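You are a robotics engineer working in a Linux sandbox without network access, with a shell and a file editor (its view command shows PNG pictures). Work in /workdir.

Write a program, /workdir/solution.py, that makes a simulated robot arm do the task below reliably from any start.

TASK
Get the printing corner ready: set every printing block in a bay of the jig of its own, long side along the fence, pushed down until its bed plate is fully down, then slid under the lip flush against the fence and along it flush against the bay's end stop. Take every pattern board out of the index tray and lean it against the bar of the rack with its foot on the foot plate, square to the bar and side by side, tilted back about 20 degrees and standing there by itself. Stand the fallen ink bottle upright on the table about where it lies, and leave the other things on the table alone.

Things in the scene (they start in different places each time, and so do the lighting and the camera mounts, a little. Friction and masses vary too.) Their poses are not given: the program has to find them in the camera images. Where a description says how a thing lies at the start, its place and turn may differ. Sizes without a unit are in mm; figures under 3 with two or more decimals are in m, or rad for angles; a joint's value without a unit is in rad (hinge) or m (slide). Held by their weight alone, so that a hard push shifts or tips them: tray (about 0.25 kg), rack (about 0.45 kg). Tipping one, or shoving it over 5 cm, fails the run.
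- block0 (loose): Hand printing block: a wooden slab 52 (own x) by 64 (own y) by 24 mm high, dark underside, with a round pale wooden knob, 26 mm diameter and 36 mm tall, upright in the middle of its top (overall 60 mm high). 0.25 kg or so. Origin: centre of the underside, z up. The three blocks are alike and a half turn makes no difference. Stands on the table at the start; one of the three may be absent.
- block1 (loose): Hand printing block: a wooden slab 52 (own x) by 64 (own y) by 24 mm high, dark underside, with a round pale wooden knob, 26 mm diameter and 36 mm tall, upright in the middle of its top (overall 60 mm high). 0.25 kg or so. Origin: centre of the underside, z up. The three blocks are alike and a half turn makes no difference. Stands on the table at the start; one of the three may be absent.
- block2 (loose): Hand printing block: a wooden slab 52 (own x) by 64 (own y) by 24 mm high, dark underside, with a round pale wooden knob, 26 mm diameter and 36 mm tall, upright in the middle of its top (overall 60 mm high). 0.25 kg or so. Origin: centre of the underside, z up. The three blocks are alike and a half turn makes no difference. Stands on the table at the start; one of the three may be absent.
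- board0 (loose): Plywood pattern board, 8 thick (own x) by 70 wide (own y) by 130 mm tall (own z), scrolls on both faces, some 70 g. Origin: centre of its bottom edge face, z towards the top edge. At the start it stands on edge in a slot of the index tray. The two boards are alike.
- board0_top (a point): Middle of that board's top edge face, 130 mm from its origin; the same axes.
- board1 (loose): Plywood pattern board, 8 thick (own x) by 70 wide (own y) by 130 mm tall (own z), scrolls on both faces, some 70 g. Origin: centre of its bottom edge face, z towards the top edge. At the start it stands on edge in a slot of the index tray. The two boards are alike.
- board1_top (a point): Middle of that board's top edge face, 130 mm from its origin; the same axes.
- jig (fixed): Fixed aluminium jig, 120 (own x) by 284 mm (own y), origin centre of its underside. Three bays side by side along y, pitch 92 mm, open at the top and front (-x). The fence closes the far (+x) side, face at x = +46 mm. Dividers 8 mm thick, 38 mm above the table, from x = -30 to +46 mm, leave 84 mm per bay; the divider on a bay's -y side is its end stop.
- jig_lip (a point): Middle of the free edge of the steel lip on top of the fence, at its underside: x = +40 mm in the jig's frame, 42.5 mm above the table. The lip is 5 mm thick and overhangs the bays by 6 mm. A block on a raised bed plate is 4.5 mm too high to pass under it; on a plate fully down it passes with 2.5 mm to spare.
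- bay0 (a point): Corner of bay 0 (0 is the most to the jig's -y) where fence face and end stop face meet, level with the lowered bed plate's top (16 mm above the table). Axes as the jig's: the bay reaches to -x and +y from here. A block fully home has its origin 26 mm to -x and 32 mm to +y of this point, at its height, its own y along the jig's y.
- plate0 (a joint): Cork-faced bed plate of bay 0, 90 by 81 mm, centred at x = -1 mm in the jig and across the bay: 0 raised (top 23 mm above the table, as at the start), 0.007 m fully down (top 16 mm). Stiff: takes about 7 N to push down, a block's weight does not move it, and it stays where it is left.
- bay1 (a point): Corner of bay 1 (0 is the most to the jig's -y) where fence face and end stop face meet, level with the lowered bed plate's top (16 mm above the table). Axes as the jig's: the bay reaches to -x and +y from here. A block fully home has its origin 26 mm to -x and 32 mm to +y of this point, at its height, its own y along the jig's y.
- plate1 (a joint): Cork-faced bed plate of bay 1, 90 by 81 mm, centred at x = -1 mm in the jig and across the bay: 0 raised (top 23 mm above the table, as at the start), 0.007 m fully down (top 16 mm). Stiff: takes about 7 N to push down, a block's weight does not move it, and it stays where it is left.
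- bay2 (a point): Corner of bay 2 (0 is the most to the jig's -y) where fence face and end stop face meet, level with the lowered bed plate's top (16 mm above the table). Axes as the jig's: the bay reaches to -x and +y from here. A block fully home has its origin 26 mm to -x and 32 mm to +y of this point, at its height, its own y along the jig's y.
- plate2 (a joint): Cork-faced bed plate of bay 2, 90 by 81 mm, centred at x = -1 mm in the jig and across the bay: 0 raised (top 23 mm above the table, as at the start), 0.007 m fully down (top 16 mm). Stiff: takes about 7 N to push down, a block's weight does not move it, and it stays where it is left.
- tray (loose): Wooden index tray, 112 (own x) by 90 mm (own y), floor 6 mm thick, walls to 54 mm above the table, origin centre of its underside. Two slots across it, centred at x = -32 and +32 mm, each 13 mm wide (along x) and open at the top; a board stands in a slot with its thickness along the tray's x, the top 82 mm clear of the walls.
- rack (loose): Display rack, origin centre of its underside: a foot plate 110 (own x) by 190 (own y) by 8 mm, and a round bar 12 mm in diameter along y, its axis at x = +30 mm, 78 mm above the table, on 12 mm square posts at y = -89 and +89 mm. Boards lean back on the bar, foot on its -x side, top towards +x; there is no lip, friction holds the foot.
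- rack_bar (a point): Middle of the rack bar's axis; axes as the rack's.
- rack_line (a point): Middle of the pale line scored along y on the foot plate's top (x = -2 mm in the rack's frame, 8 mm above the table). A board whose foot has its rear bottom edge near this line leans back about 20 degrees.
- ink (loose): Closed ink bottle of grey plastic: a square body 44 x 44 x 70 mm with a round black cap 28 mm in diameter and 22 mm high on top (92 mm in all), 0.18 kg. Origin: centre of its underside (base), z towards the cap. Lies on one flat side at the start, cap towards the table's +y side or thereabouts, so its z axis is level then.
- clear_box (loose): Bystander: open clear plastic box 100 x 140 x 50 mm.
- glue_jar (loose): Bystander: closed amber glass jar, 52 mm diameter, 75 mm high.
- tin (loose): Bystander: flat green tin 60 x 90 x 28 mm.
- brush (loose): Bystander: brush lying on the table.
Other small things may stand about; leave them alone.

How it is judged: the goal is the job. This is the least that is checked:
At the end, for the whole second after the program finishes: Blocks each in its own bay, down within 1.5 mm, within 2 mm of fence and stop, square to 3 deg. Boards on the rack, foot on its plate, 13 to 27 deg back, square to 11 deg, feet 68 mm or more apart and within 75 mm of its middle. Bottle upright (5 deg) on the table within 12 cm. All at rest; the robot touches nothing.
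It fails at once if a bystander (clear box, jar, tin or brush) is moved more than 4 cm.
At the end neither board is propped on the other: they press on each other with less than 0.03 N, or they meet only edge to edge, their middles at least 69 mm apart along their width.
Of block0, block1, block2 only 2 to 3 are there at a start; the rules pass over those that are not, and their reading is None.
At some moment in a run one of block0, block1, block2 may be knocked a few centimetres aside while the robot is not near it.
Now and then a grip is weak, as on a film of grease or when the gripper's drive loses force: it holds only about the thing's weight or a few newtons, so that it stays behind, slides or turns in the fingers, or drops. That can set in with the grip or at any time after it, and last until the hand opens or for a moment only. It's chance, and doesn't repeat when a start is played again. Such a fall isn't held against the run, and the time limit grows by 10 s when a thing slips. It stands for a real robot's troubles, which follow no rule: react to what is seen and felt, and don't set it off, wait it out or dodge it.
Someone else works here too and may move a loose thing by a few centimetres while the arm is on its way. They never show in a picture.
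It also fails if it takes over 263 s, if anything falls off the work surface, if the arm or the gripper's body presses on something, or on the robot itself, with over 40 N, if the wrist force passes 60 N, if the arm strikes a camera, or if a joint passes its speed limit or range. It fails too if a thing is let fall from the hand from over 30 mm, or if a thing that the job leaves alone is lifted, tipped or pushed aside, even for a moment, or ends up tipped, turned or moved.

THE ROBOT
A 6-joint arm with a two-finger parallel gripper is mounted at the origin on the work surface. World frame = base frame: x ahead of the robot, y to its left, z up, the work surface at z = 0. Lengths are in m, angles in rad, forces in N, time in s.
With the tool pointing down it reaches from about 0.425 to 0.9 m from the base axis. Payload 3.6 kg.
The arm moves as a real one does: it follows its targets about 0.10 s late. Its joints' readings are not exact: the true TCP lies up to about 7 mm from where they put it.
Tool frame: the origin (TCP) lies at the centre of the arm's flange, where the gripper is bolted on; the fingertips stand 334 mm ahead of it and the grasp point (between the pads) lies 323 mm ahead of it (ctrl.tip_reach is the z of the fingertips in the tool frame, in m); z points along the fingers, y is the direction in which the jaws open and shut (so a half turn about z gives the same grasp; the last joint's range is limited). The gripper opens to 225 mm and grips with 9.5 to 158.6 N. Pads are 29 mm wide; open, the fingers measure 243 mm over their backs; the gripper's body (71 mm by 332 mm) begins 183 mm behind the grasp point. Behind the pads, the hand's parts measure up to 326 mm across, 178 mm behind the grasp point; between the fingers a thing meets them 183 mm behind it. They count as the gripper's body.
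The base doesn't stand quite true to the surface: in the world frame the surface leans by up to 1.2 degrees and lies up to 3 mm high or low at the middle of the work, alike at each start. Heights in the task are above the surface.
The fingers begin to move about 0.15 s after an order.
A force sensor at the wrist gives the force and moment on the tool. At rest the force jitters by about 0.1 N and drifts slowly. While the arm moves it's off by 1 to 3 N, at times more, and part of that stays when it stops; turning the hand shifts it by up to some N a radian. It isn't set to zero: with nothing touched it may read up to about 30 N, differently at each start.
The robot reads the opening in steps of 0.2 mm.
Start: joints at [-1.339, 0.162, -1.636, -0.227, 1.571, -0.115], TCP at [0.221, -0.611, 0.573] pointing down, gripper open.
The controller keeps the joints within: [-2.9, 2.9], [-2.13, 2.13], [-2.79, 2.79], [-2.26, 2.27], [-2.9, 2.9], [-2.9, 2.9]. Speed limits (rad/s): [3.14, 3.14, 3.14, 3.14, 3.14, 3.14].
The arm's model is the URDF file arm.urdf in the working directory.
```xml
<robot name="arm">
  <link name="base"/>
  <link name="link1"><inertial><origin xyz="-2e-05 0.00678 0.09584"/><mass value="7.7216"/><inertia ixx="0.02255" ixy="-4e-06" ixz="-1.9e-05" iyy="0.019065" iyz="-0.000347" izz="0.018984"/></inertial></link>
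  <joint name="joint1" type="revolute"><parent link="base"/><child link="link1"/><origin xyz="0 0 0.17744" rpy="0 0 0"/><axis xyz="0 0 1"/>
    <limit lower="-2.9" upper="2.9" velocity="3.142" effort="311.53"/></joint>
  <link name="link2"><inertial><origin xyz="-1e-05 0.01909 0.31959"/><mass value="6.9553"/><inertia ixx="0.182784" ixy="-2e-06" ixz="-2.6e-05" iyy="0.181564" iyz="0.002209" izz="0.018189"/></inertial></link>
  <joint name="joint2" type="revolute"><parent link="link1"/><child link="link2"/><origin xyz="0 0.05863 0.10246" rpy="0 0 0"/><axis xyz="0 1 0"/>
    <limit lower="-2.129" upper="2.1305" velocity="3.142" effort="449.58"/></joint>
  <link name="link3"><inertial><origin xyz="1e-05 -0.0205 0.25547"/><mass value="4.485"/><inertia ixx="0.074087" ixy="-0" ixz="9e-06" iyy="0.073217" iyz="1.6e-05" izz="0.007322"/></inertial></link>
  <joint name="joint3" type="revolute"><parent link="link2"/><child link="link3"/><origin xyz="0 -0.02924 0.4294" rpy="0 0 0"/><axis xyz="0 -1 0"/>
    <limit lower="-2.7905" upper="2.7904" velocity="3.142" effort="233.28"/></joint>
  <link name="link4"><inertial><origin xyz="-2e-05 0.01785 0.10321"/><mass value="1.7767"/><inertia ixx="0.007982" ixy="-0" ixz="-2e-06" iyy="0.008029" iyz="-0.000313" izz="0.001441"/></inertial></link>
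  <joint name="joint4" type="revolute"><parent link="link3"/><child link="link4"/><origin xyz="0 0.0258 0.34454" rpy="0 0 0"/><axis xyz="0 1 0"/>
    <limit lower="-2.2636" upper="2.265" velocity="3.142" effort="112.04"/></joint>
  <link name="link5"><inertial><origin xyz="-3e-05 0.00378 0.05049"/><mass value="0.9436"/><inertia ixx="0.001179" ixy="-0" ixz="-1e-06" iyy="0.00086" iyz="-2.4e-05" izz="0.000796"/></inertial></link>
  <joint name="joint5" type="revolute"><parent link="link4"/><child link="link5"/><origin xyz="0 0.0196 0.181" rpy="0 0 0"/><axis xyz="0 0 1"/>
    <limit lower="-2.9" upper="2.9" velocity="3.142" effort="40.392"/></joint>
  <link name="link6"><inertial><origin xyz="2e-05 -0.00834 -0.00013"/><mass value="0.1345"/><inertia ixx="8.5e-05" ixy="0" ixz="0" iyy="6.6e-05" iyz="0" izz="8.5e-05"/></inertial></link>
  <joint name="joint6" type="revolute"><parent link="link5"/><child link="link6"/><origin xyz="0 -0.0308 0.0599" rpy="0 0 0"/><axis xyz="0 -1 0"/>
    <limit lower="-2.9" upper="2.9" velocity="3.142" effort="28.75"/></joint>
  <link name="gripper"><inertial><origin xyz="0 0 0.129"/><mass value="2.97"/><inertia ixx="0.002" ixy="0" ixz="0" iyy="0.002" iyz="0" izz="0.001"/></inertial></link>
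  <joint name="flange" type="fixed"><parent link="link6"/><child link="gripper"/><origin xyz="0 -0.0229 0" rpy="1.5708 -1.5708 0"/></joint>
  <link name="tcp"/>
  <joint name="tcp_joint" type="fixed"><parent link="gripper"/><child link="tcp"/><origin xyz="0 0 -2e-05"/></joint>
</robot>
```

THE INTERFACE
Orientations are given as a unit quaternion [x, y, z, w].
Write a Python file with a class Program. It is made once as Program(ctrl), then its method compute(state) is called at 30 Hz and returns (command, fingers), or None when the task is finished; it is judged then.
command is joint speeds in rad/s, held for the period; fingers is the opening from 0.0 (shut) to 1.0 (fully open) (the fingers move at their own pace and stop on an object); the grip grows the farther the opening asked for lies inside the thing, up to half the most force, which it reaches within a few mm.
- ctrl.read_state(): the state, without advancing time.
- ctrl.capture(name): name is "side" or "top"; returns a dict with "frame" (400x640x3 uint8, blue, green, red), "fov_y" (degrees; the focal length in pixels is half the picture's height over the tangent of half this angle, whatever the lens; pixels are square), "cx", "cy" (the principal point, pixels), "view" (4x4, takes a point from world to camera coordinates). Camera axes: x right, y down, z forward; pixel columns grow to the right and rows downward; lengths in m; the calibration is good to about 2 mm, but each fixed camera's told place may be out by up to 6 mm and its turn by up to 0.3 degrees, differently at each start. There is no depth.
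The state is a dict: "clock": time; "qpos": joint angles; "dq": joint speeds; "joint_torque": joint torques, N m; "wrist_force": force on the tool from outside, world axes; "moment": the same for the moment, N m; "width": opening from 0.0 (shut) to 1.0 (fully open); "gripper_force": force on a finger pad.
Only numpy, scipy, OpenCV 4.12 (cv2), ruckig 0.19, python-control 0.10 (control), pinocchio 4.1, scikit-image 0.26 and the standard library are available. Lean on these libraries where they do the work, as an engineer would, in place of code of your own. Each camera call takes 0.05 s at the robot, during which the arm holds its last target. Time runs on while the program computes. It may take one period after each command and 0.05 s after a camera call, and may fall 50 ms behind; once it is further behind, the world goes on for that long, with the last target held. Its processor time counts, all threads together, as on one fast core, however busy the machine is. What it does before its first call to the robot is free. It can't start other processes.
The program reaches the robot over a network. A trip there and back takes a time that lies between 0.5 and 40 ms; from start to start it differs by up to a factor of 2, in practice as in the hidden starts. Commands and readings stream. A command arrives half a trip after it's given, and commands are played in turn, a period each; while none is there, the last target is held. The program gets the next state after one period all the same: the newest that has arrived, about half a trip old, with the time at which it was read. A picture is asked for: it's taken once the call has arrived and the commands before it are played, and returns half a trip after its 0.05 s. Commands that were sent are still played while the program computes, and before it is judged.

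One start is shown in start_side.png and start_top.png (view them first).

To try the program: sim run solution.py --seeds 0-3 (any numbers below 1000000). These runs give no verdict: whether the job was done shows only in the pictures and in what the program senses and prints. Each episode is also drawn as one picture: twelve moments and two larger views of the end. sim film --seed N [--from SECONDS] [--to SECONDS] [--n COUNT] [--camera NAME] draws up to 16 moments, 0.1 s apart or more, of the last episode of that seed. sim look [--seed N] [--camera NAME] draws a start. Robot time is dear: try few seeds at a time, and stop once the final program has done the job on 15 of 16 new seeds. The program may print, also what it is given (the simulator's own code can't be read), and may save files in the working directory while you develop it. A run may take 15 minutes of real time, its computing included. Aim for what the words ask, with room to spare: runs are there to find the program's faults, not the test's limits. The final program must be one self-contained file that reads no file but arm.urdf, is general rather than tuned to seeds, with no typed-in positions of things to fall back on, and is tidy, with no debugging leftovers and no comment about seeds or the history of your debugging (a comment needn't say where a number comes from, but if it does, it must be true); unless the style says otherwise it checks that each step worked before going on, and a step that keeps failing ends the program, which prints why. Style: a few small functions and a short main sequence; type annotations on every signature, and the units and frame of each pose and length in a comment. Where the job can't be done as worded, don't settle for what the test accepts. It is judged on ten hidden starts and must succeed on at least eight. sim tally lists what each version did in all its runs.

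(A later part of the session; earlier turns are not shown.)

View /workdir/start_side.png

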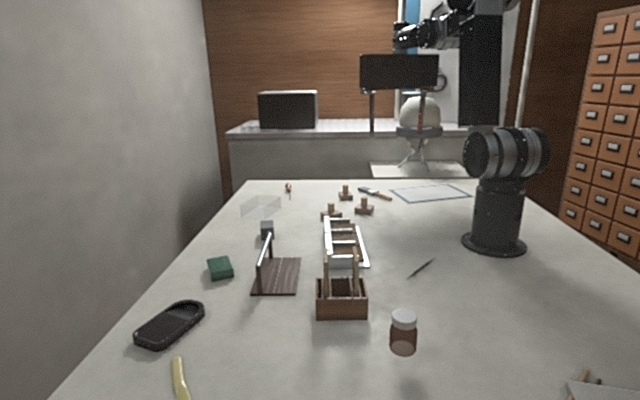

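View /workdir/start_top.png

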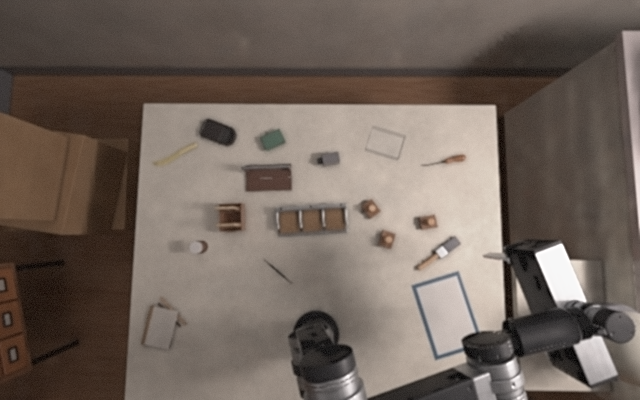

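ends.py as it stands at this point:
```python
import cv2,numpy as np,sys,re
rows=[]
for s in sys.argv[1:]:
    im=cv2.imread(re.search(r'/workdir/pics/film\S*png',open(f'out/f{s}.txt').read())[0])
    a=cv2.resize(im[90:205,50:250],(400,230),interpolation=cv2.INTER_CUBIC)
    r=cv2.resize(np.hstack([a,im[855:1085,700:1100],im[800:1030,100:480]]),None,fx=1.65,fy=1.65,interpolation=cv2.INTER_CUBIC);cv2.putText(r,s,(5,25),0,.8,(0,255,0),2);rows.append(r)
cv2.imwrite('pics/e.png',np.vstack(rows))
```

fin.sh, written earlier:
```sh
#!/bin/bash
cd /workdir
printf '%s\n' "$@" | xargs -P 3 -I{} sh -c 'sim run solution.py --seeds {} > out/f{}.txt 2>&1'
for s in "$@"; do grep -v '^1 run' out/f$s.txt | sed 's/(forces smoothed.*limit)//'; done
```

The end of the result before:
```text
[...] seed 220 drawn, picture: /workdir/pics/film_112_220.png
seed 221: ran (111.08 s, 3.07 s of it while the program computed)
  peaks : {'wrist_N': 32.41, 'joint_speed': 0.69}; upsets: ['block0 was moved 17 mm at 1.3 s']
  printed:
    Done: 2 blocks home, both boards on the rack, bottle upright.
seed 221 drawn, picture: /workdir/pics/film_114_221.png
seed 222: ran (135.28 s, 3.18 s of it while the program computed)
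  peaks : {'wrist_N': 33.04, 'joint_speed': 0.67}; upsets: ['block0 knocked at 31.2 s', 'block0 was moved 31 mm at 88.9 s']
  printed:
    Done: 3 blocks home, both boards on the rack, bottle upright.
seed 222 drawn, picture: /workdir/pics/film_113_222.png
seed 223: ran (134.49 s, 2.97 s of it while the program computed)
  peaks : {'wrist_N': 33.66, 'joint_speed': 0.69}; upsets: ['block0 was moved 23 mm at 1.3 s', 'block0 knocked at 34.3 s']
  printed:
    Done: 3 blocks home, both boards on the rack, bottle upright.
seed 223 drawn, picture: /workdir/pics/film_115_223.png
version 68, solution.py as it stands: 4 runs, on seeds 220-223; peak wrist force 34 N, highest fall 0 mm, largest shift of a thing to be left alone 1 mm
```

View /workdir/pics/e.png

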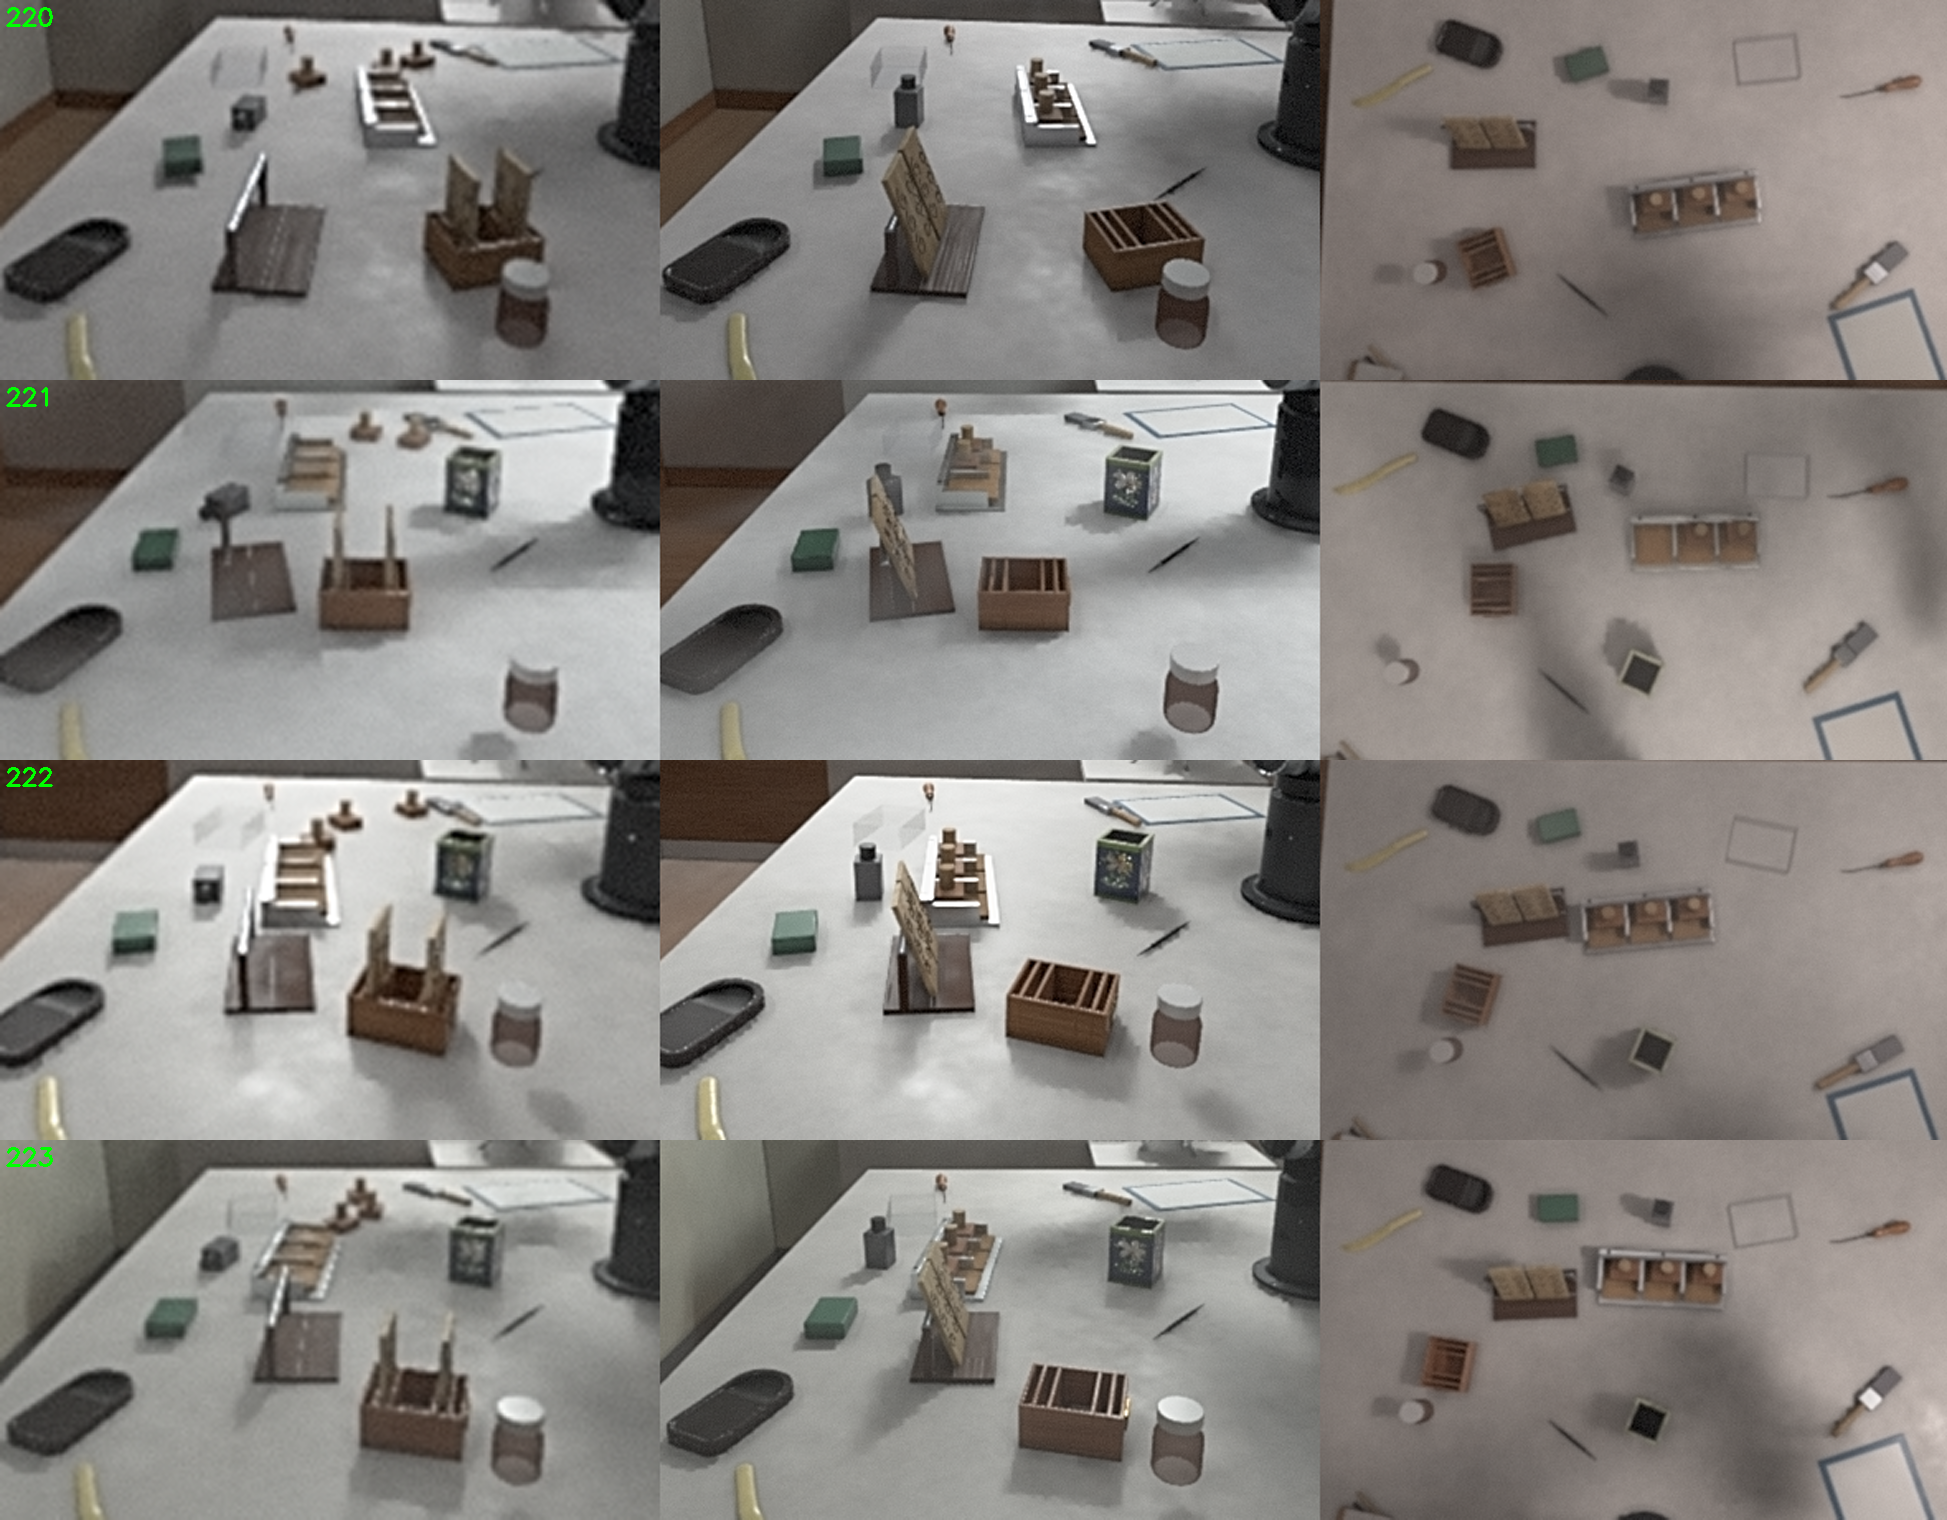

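```bash
cd /workdir && ./fin.sh 224 225 226 227; python ends.py 224 225 226 227; sim tally | tail -1
```

View /workdir/pics/e.png

```text
seed 224: ran (149.8 s, 3.6 s of it while the program computed)
  peaks : {'wrist_N': 33.04, 'joint_speed': 0.69}; upsets: ['block1 knocked at 12.6 s']
  printed:
    Setback with the block: the block slid in the fingers while the plate was pressed.
    Done: 3 blocks home, both boards on the rack, bottle upright.
seed 224 drawn, picture: /workdir/pics/film_117_224.png
seed 225: ran (114.64 s, 2.98 s of it while the program computed)
  peaks : {'wrist_N': 34.98, 'joint_speed': 0.67}; upsets: ['block0 was moved 20 mm at 1.2 s', 'block1 knocked at 9.4 s']
  printed:
    Done: 2 blocks home, both boards on the rack, bottle upright.
seed 225 drawn, picture: /workdir/pics/film_116_225.png
seed 226: ran (113.33 s, 2.99 s of it while the program computed)
  peaks : {'wrist_N': 35.51, 'joint_speed': 0.67}; upsets: ['block0 was moved 32 mm at 1.1 s', 'block1 knocked at 28.7 s']
  printed:
    Done: 2 blocks home, both boards on the rack, bottle upright.
seed 226 drawn, picture: /workdir/pics/film_118_226.png
seed 227: ran (192.12 s, 6.14 s of it while the program computed)
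  peaks : {'wrist_N': 32.7, 'joint_speed': 0.69}; upsets: ['block0 was moved 24 mm at 2.6 s', 'block1 knocked at 30.6 s']
  printed:
    Setback with the block: the block rode up and may have caught on the lip.
    Setback with the block: the block rode up and may have caught on the lip.
    Setback with the block: the block slipped out of the hand.
    Done: 2 blocks home, both boards on the rack, bottle upright.
seed 227 drawn, picture: /workdir/pics/film_119_227.png
version 68, solution.py as it stands: 8 runs, on seeds 220-227; peak wrist force 36 N, highest fall 0 mm, largest shift of a thing to be left alone 3 mm
```

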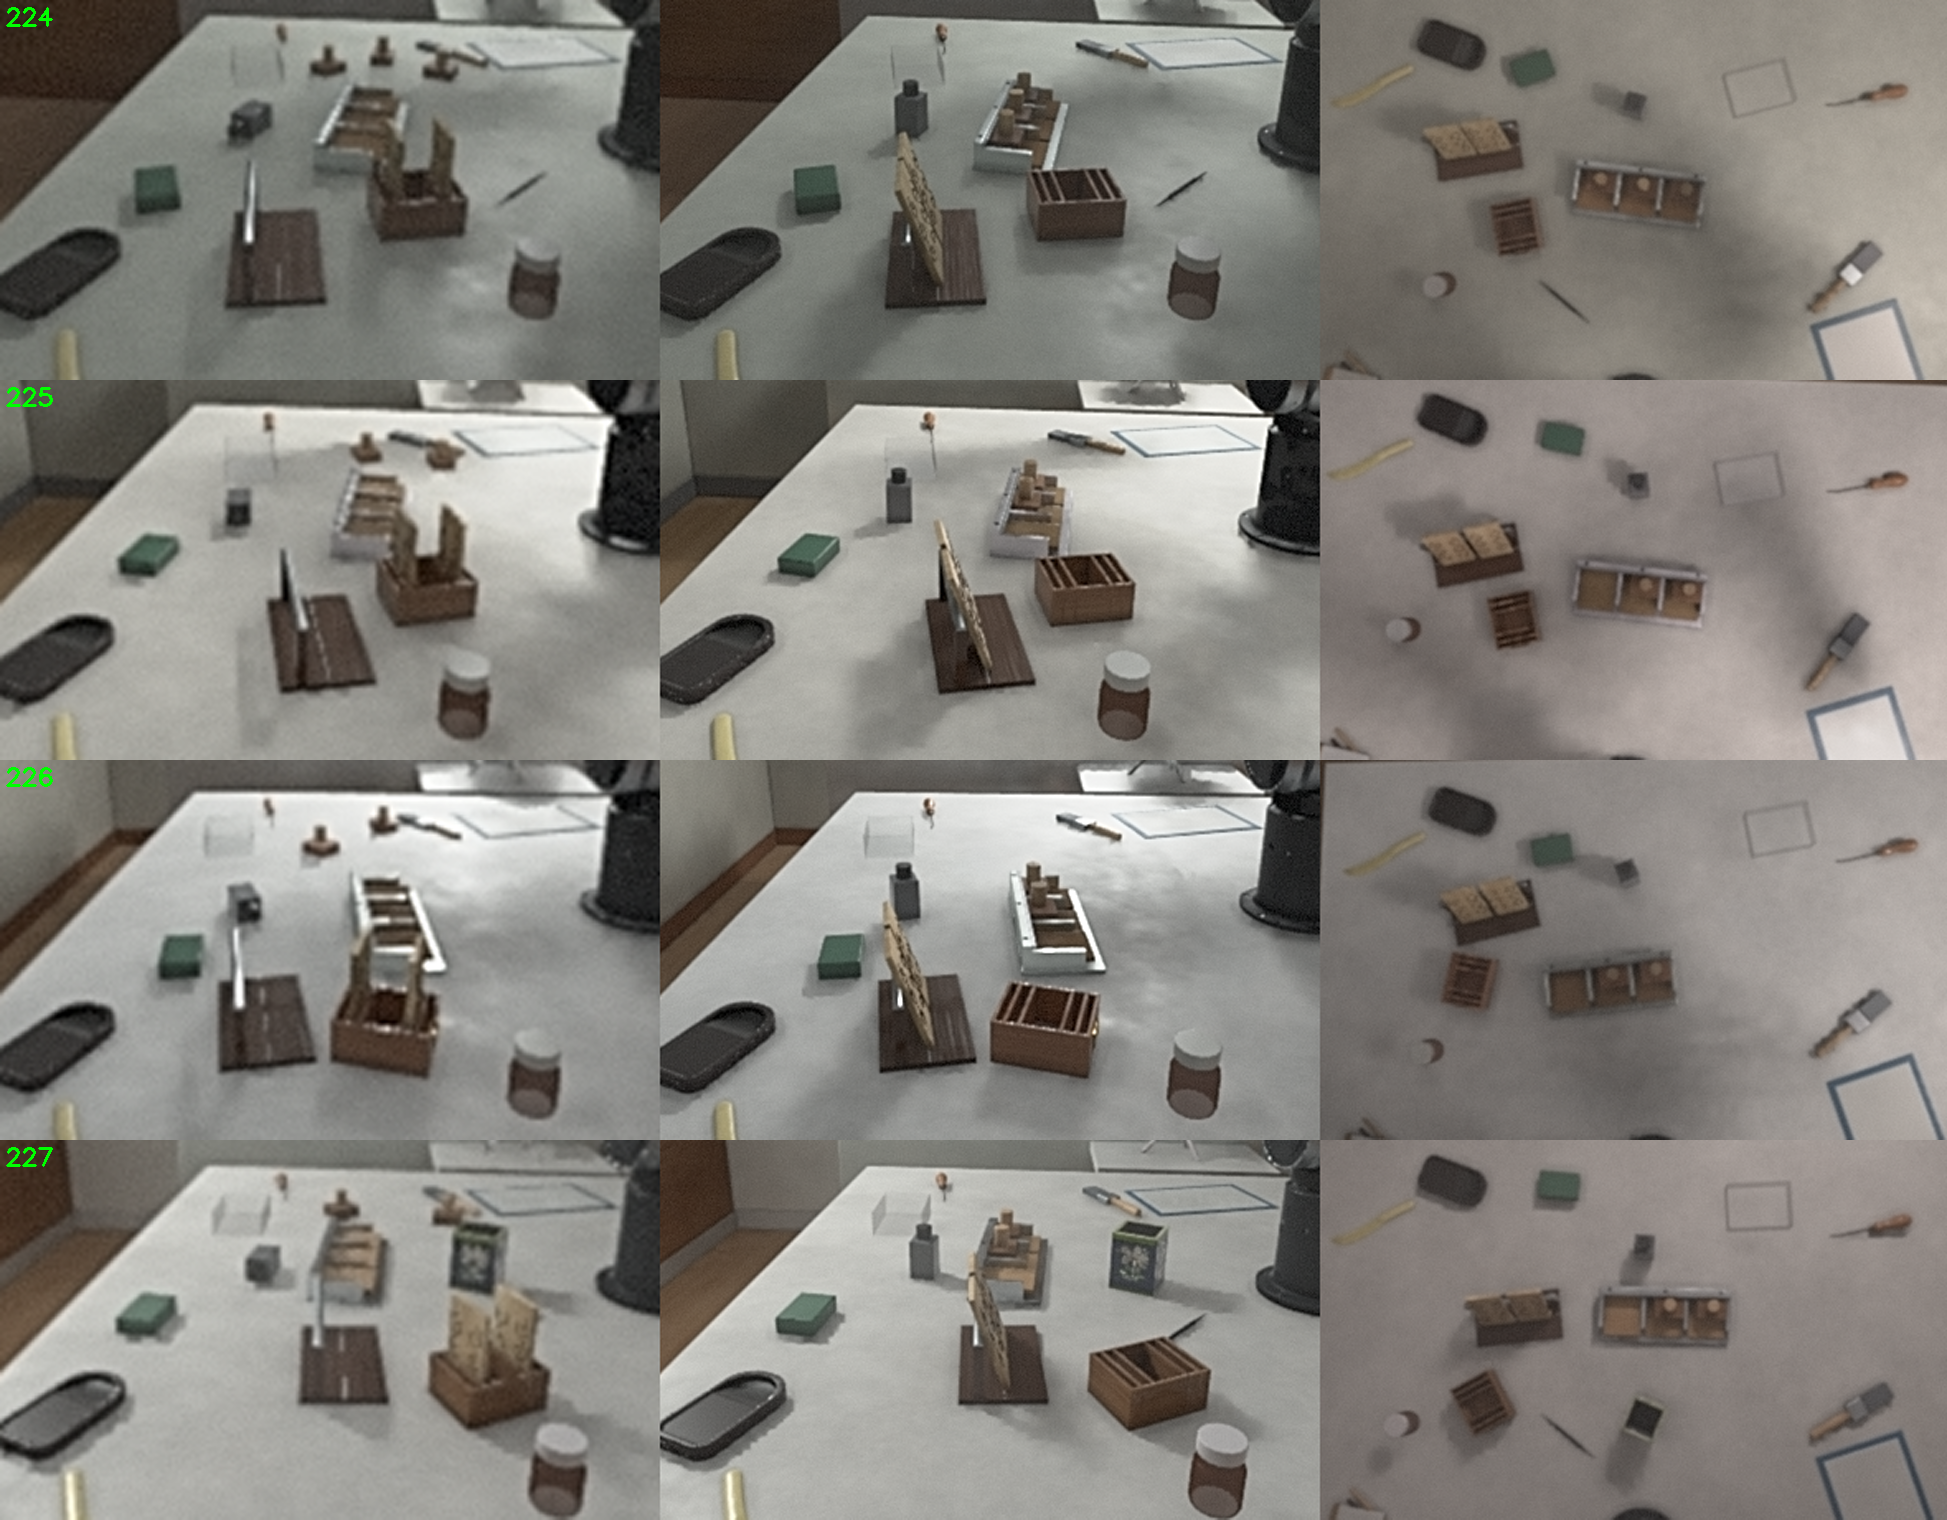

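```bash
cd /workdir && ./fin.sh 228 229 230 231; python ends.py 228 229 230 231; sim tally | tail -1
```

View /workdir/pics/e.png

```text
seed 228: ran (214.01 s, 6.84 s of it while the program computed)
  peaks : {'wrist_N': 32.85, 'joint_speed': 0.7}
  printed:
    Setback with the final check: a block is not as it should be.
    Setback with the block: no firm grip on the block, with the pads 24.5 mm apart.
    Setback with the block: no firm grip on the block, with the pads 24.5 mm apart.
    Setback with the block: no firm grip on the block, with the pads 24.5 mm apart.
    Setback with the block: no firm grip on the block, with the pads 24.5 mm apart.
    Done: 3 blocks home, both boards on the rack, bottle upright.
seed 228 drawn, picture: /workdir/pics/film_122_228.png
seed 229: ran (112.86 s, 2.86 s of it while the program computed)
  peaks : {'wrist_N': 33.07, 'joint_speed': 0.69}; upsets: ['block2 knocked at 50.9 s']
  printed:
    Done: 2 blocks home, both boards on the rack, bottle upright.
seed 229 drawn, picture: /workdir/pics/film_120_229.png
seed 230: ran (149.32 s, 3.6 s of it while the program computed)
  peaks : {'wrist_N': 31.84, 'joint_speed': 0.69}
  printed:
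    Setback with the block: the block slid in the fingers while the plate was pressed.
    Done: 3 blocks home, both boards on the rack, bottle upright.
seed 230 drawn, picture: /workdir/pics/film_121_230.png
seed 231: ran (114.28 s, 2.66 s of it while the program computed)
  peaks : {'wrist_N': 33.64, 'joint_speed': 0.69}; upsets: ['block0 was moved 26 mm at 1.1 s', 'block1 knocked at 32.9 s']
  printed:
    Done: 2 blocks home, both boards on the rack, bottle upright.
seed 231 drawn, picture: /workdir/pics/film_123_231.png
version 68, solution.py as it stands: 12 runs, on seeds 220-231; peak wrist force 36 N, highest fall 0 mm, largest shift of a thing to be left alone 3 mm
```

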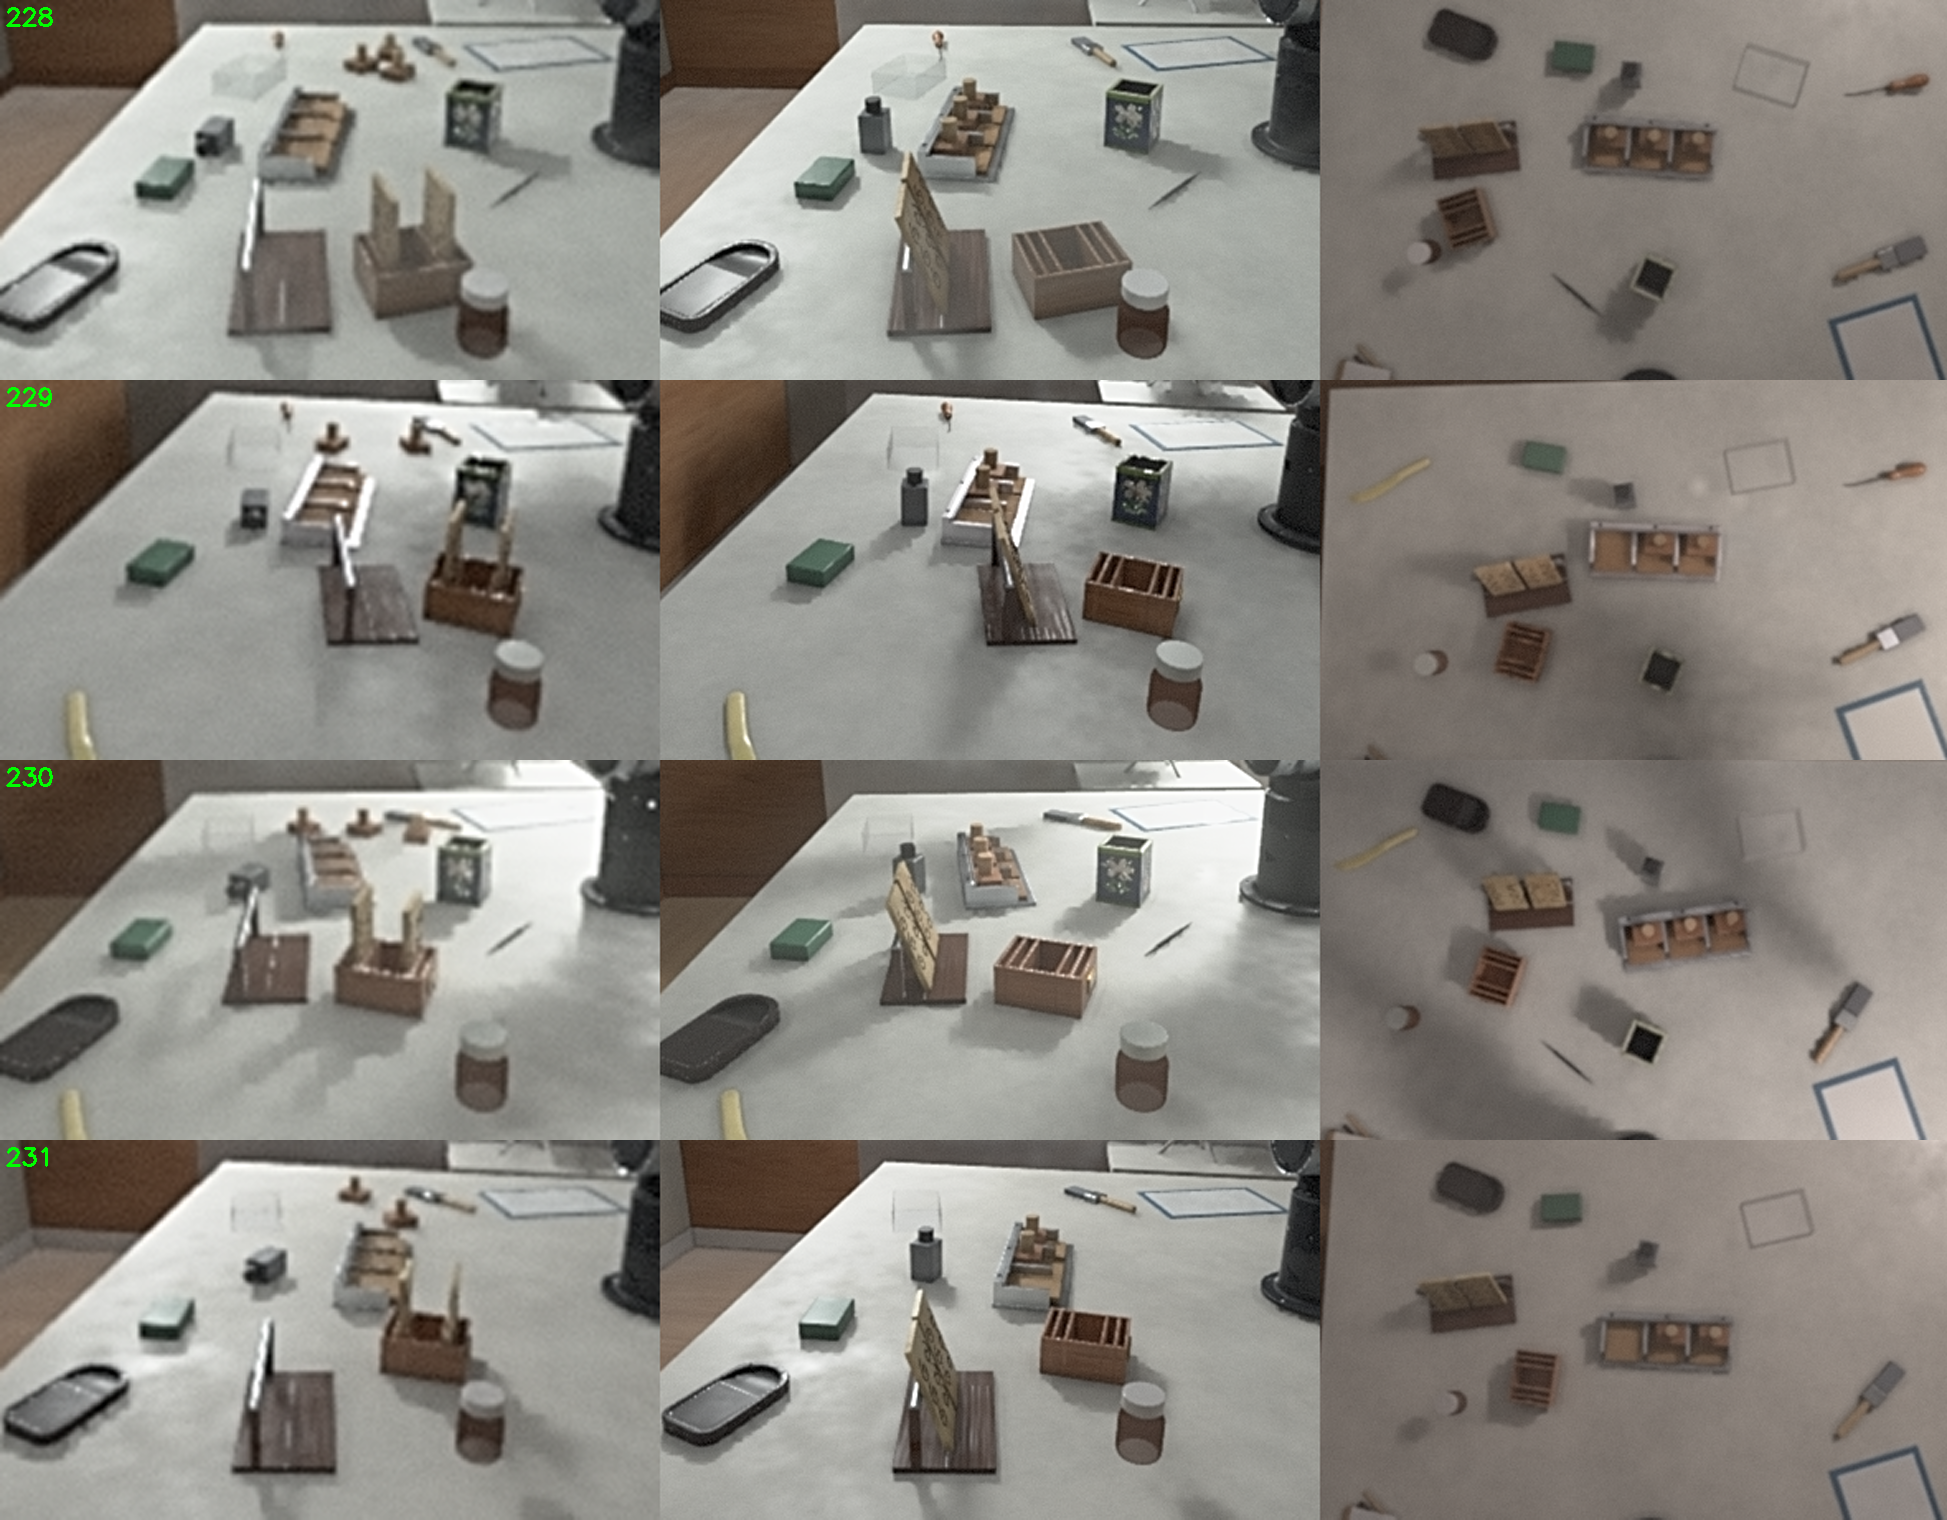

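```bash
cd /workdir && cp $(sim film --seed 228 --from 133 --to 155 --n 12 --camera side | grep -o '/workdir/\S*png') pics/a.png; ./fin.sh 232 233 234 235; python ends.py 232 233 234 235; sim tally | tail -1; md5sum solution.py; cat out/f22?.txt out/f23[0-5].txt > out/all; grep -c knocked out/all; grep -c "was moved" out/all; grep Setback out/all | sort | uniq -c; grep -o "ran ([0-9.]*" out/all | sort | sed -n '1p;$p'
```

View /workdir/pics/e.png

View /workdir/pics/a.png

```text
seed 232: ran (153.79 s, 3.62 s of it while the program computed)
  peaks : {'wrist_N': 34.97, 'joint_speed': 0.69}; upsets: ['block0 knocked at 44.9 s']
  printed:
    Setback with the block: the block stopped [-3.1 -0.7] mm from the corner of bay 0.
    Done: 3 blocks home, both boards on the rack, bottle upright.
seed 232 drawn, picture: /workdir/pics/film_126_232.png
seed 233: ran (132.89 s, 3.55 s of it while the program computed)
  peaks : {'wrist_N': 32.74, 'joint_speed': 0.67}; upsets: ['block1 knocked at 42.3 s']
  printed:
    Done: 3 blocks home, both boards on the rack, bottle upright.
seed 233 drawn, picture: /workdir/pics/film_125_233.png
seed 234: ran (131.91 s, 3.77 s of it while the program computed)
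  peaks : {'wrist_N': 33.22, 'joint_speed': 0.68}; upsets: ['block2 knocked at 34.5 s', 'block0 was moved 15 mm at 71.0 s']
  printed:
    Setback with the block: the block stopped [-3.8  1.4] mm from the corner of bay 1.
    Done: 2 blocks home, both boards on the rack, bottle upright.
seed 234 drawn, picture: /workdir/pics/film_124_234.png
seed 235: ran (130.44 s, 3.38 s of it while the program computed)
  peaks : {'wrist_N': 32.35, 'joint_speed': 0.67}; upsets: ['block0 was moved 34 mm at 1.5 s']
  printed:
    Setback with the block: the block slid in the fingers while the plate was pressed.
    Done: 2 blocks home, both boards on the rack, bottle upright.
seed 235 drawn, picture: /workdir/pics/film_127_235.png
version 68, solution.py as it stands: 16 runs, on seeds 220-235; peak wrist force 36 N, highest fall 0 mm, largest shift of a thing to be left alone 3 mm
fdb41cfcaf3fa9dfcacb8eb0114fd846  solution.py
12
9
      4     Setback with the block: no firm grip on the block, with the pads 24.5 mm apart.
      2     Setback with the block: the block rode up and may have caught on the lip.
      3     Setback with the block: the block slid in the fingers while the plate was pressed.
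      2     Setback with the block: the block slipped out of the hand.
      1     Setback with the block: the block stopped [-3.1 -0.7] mm from the corner of bay 0.
      1     Setback with the block: the block stopped [-3.8  1.4] mm from the corner of bay 1.
      1     Setback with the final check: a block is not as it should be.
ran (111.08
ran (214.01
```

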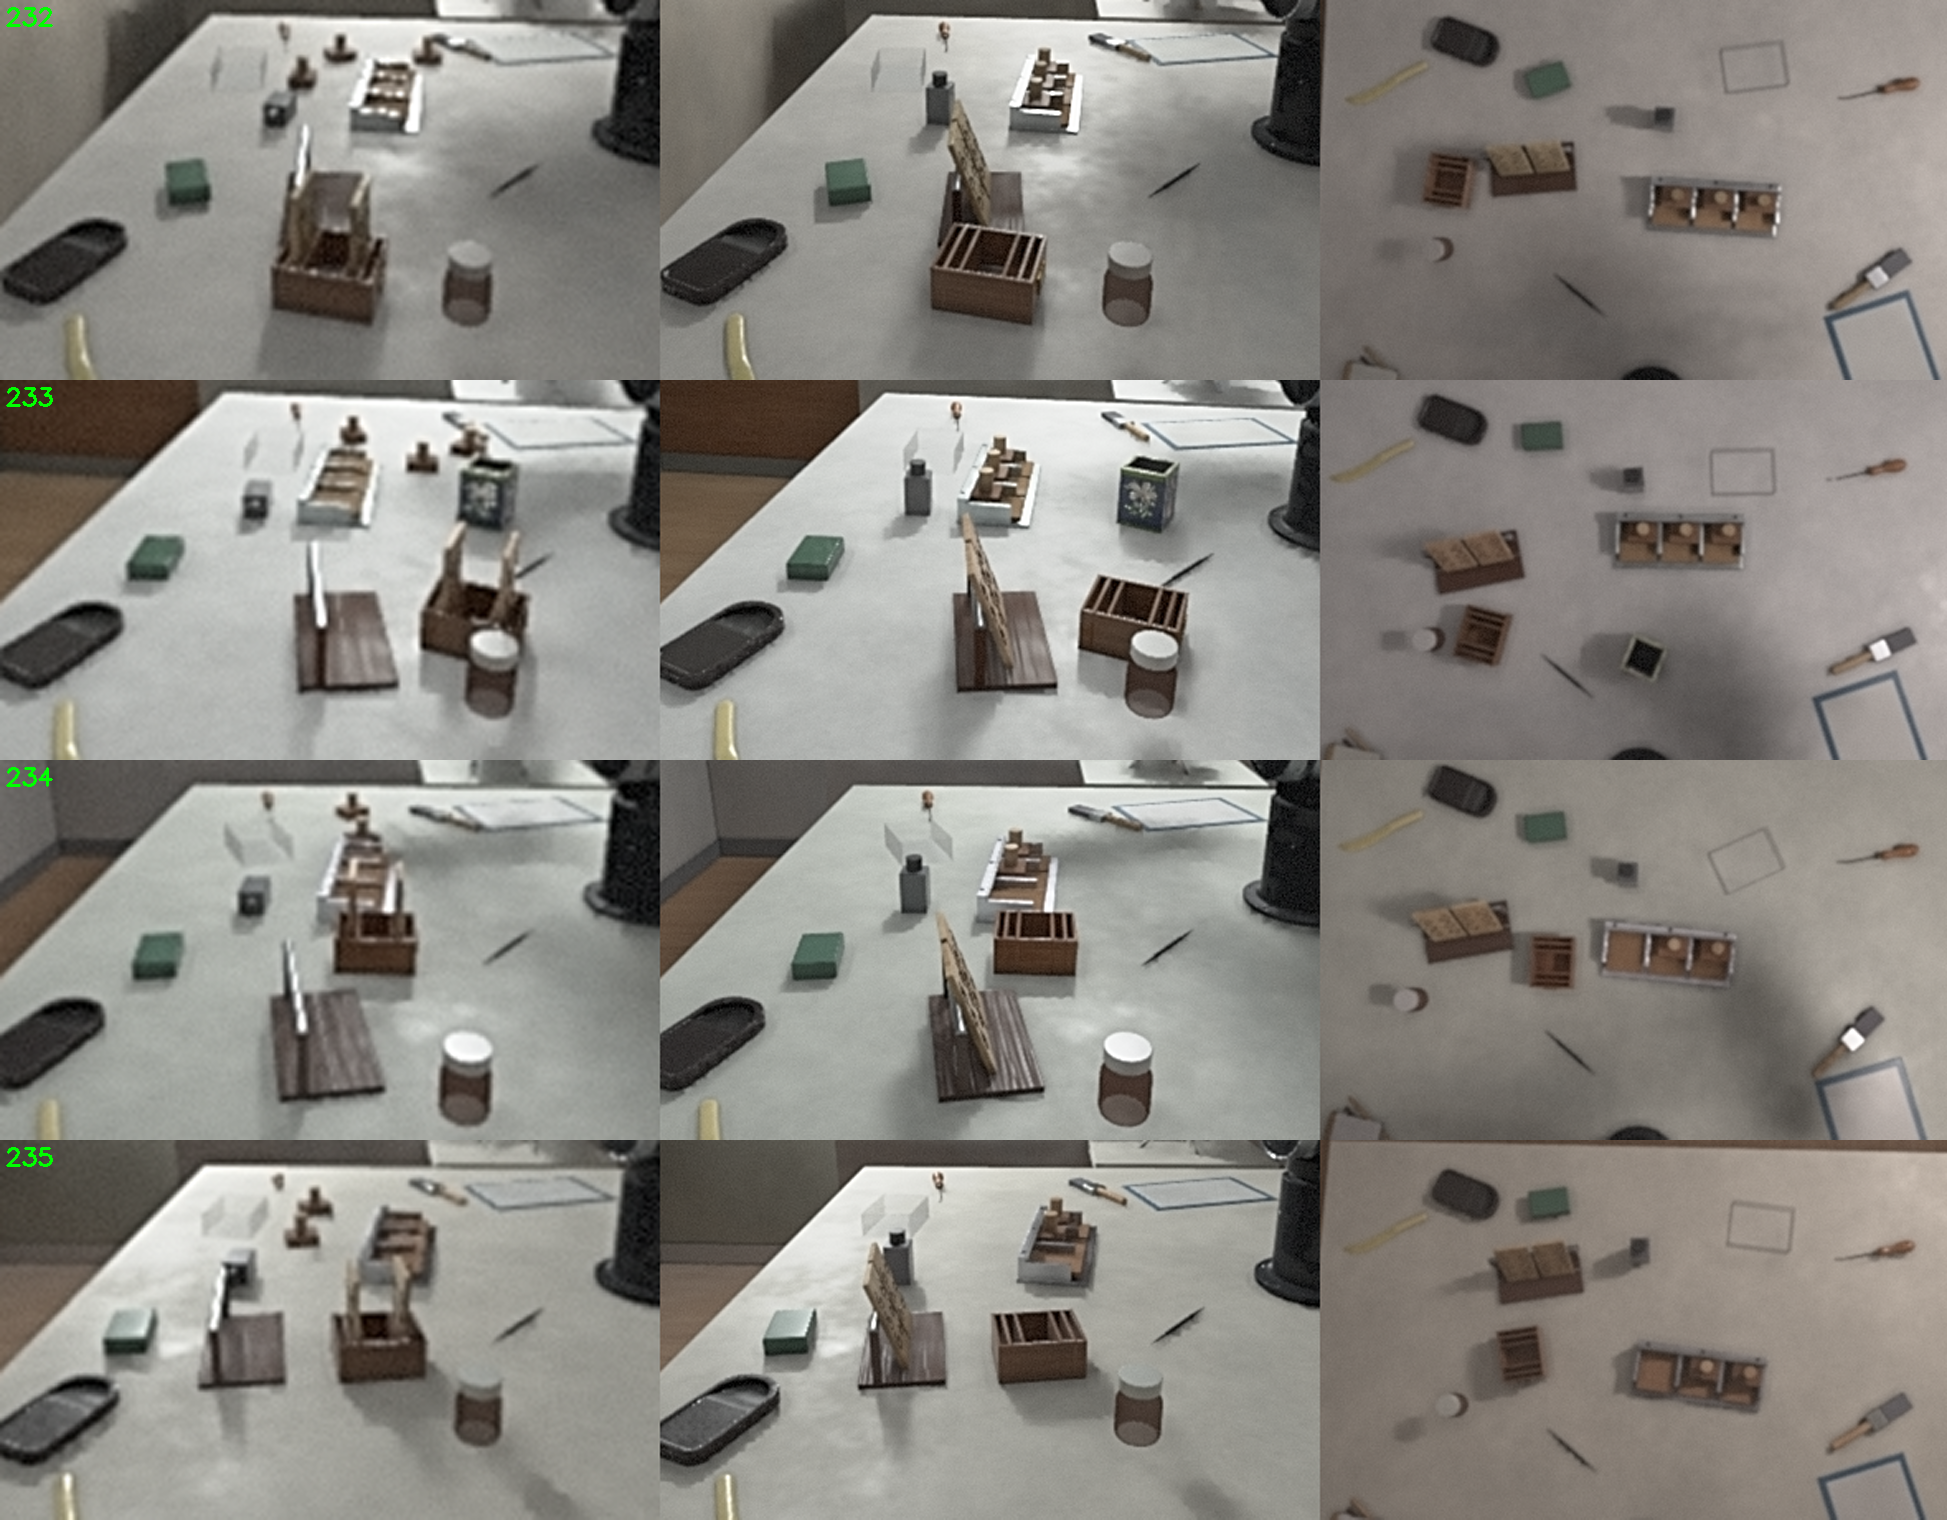

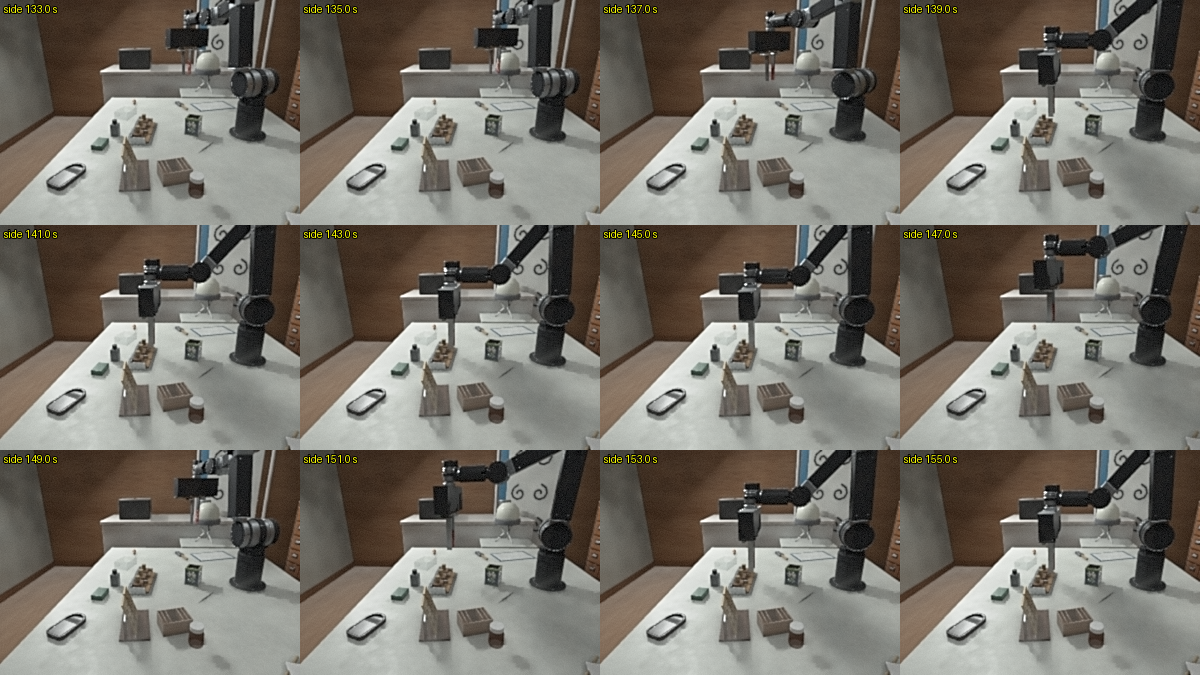

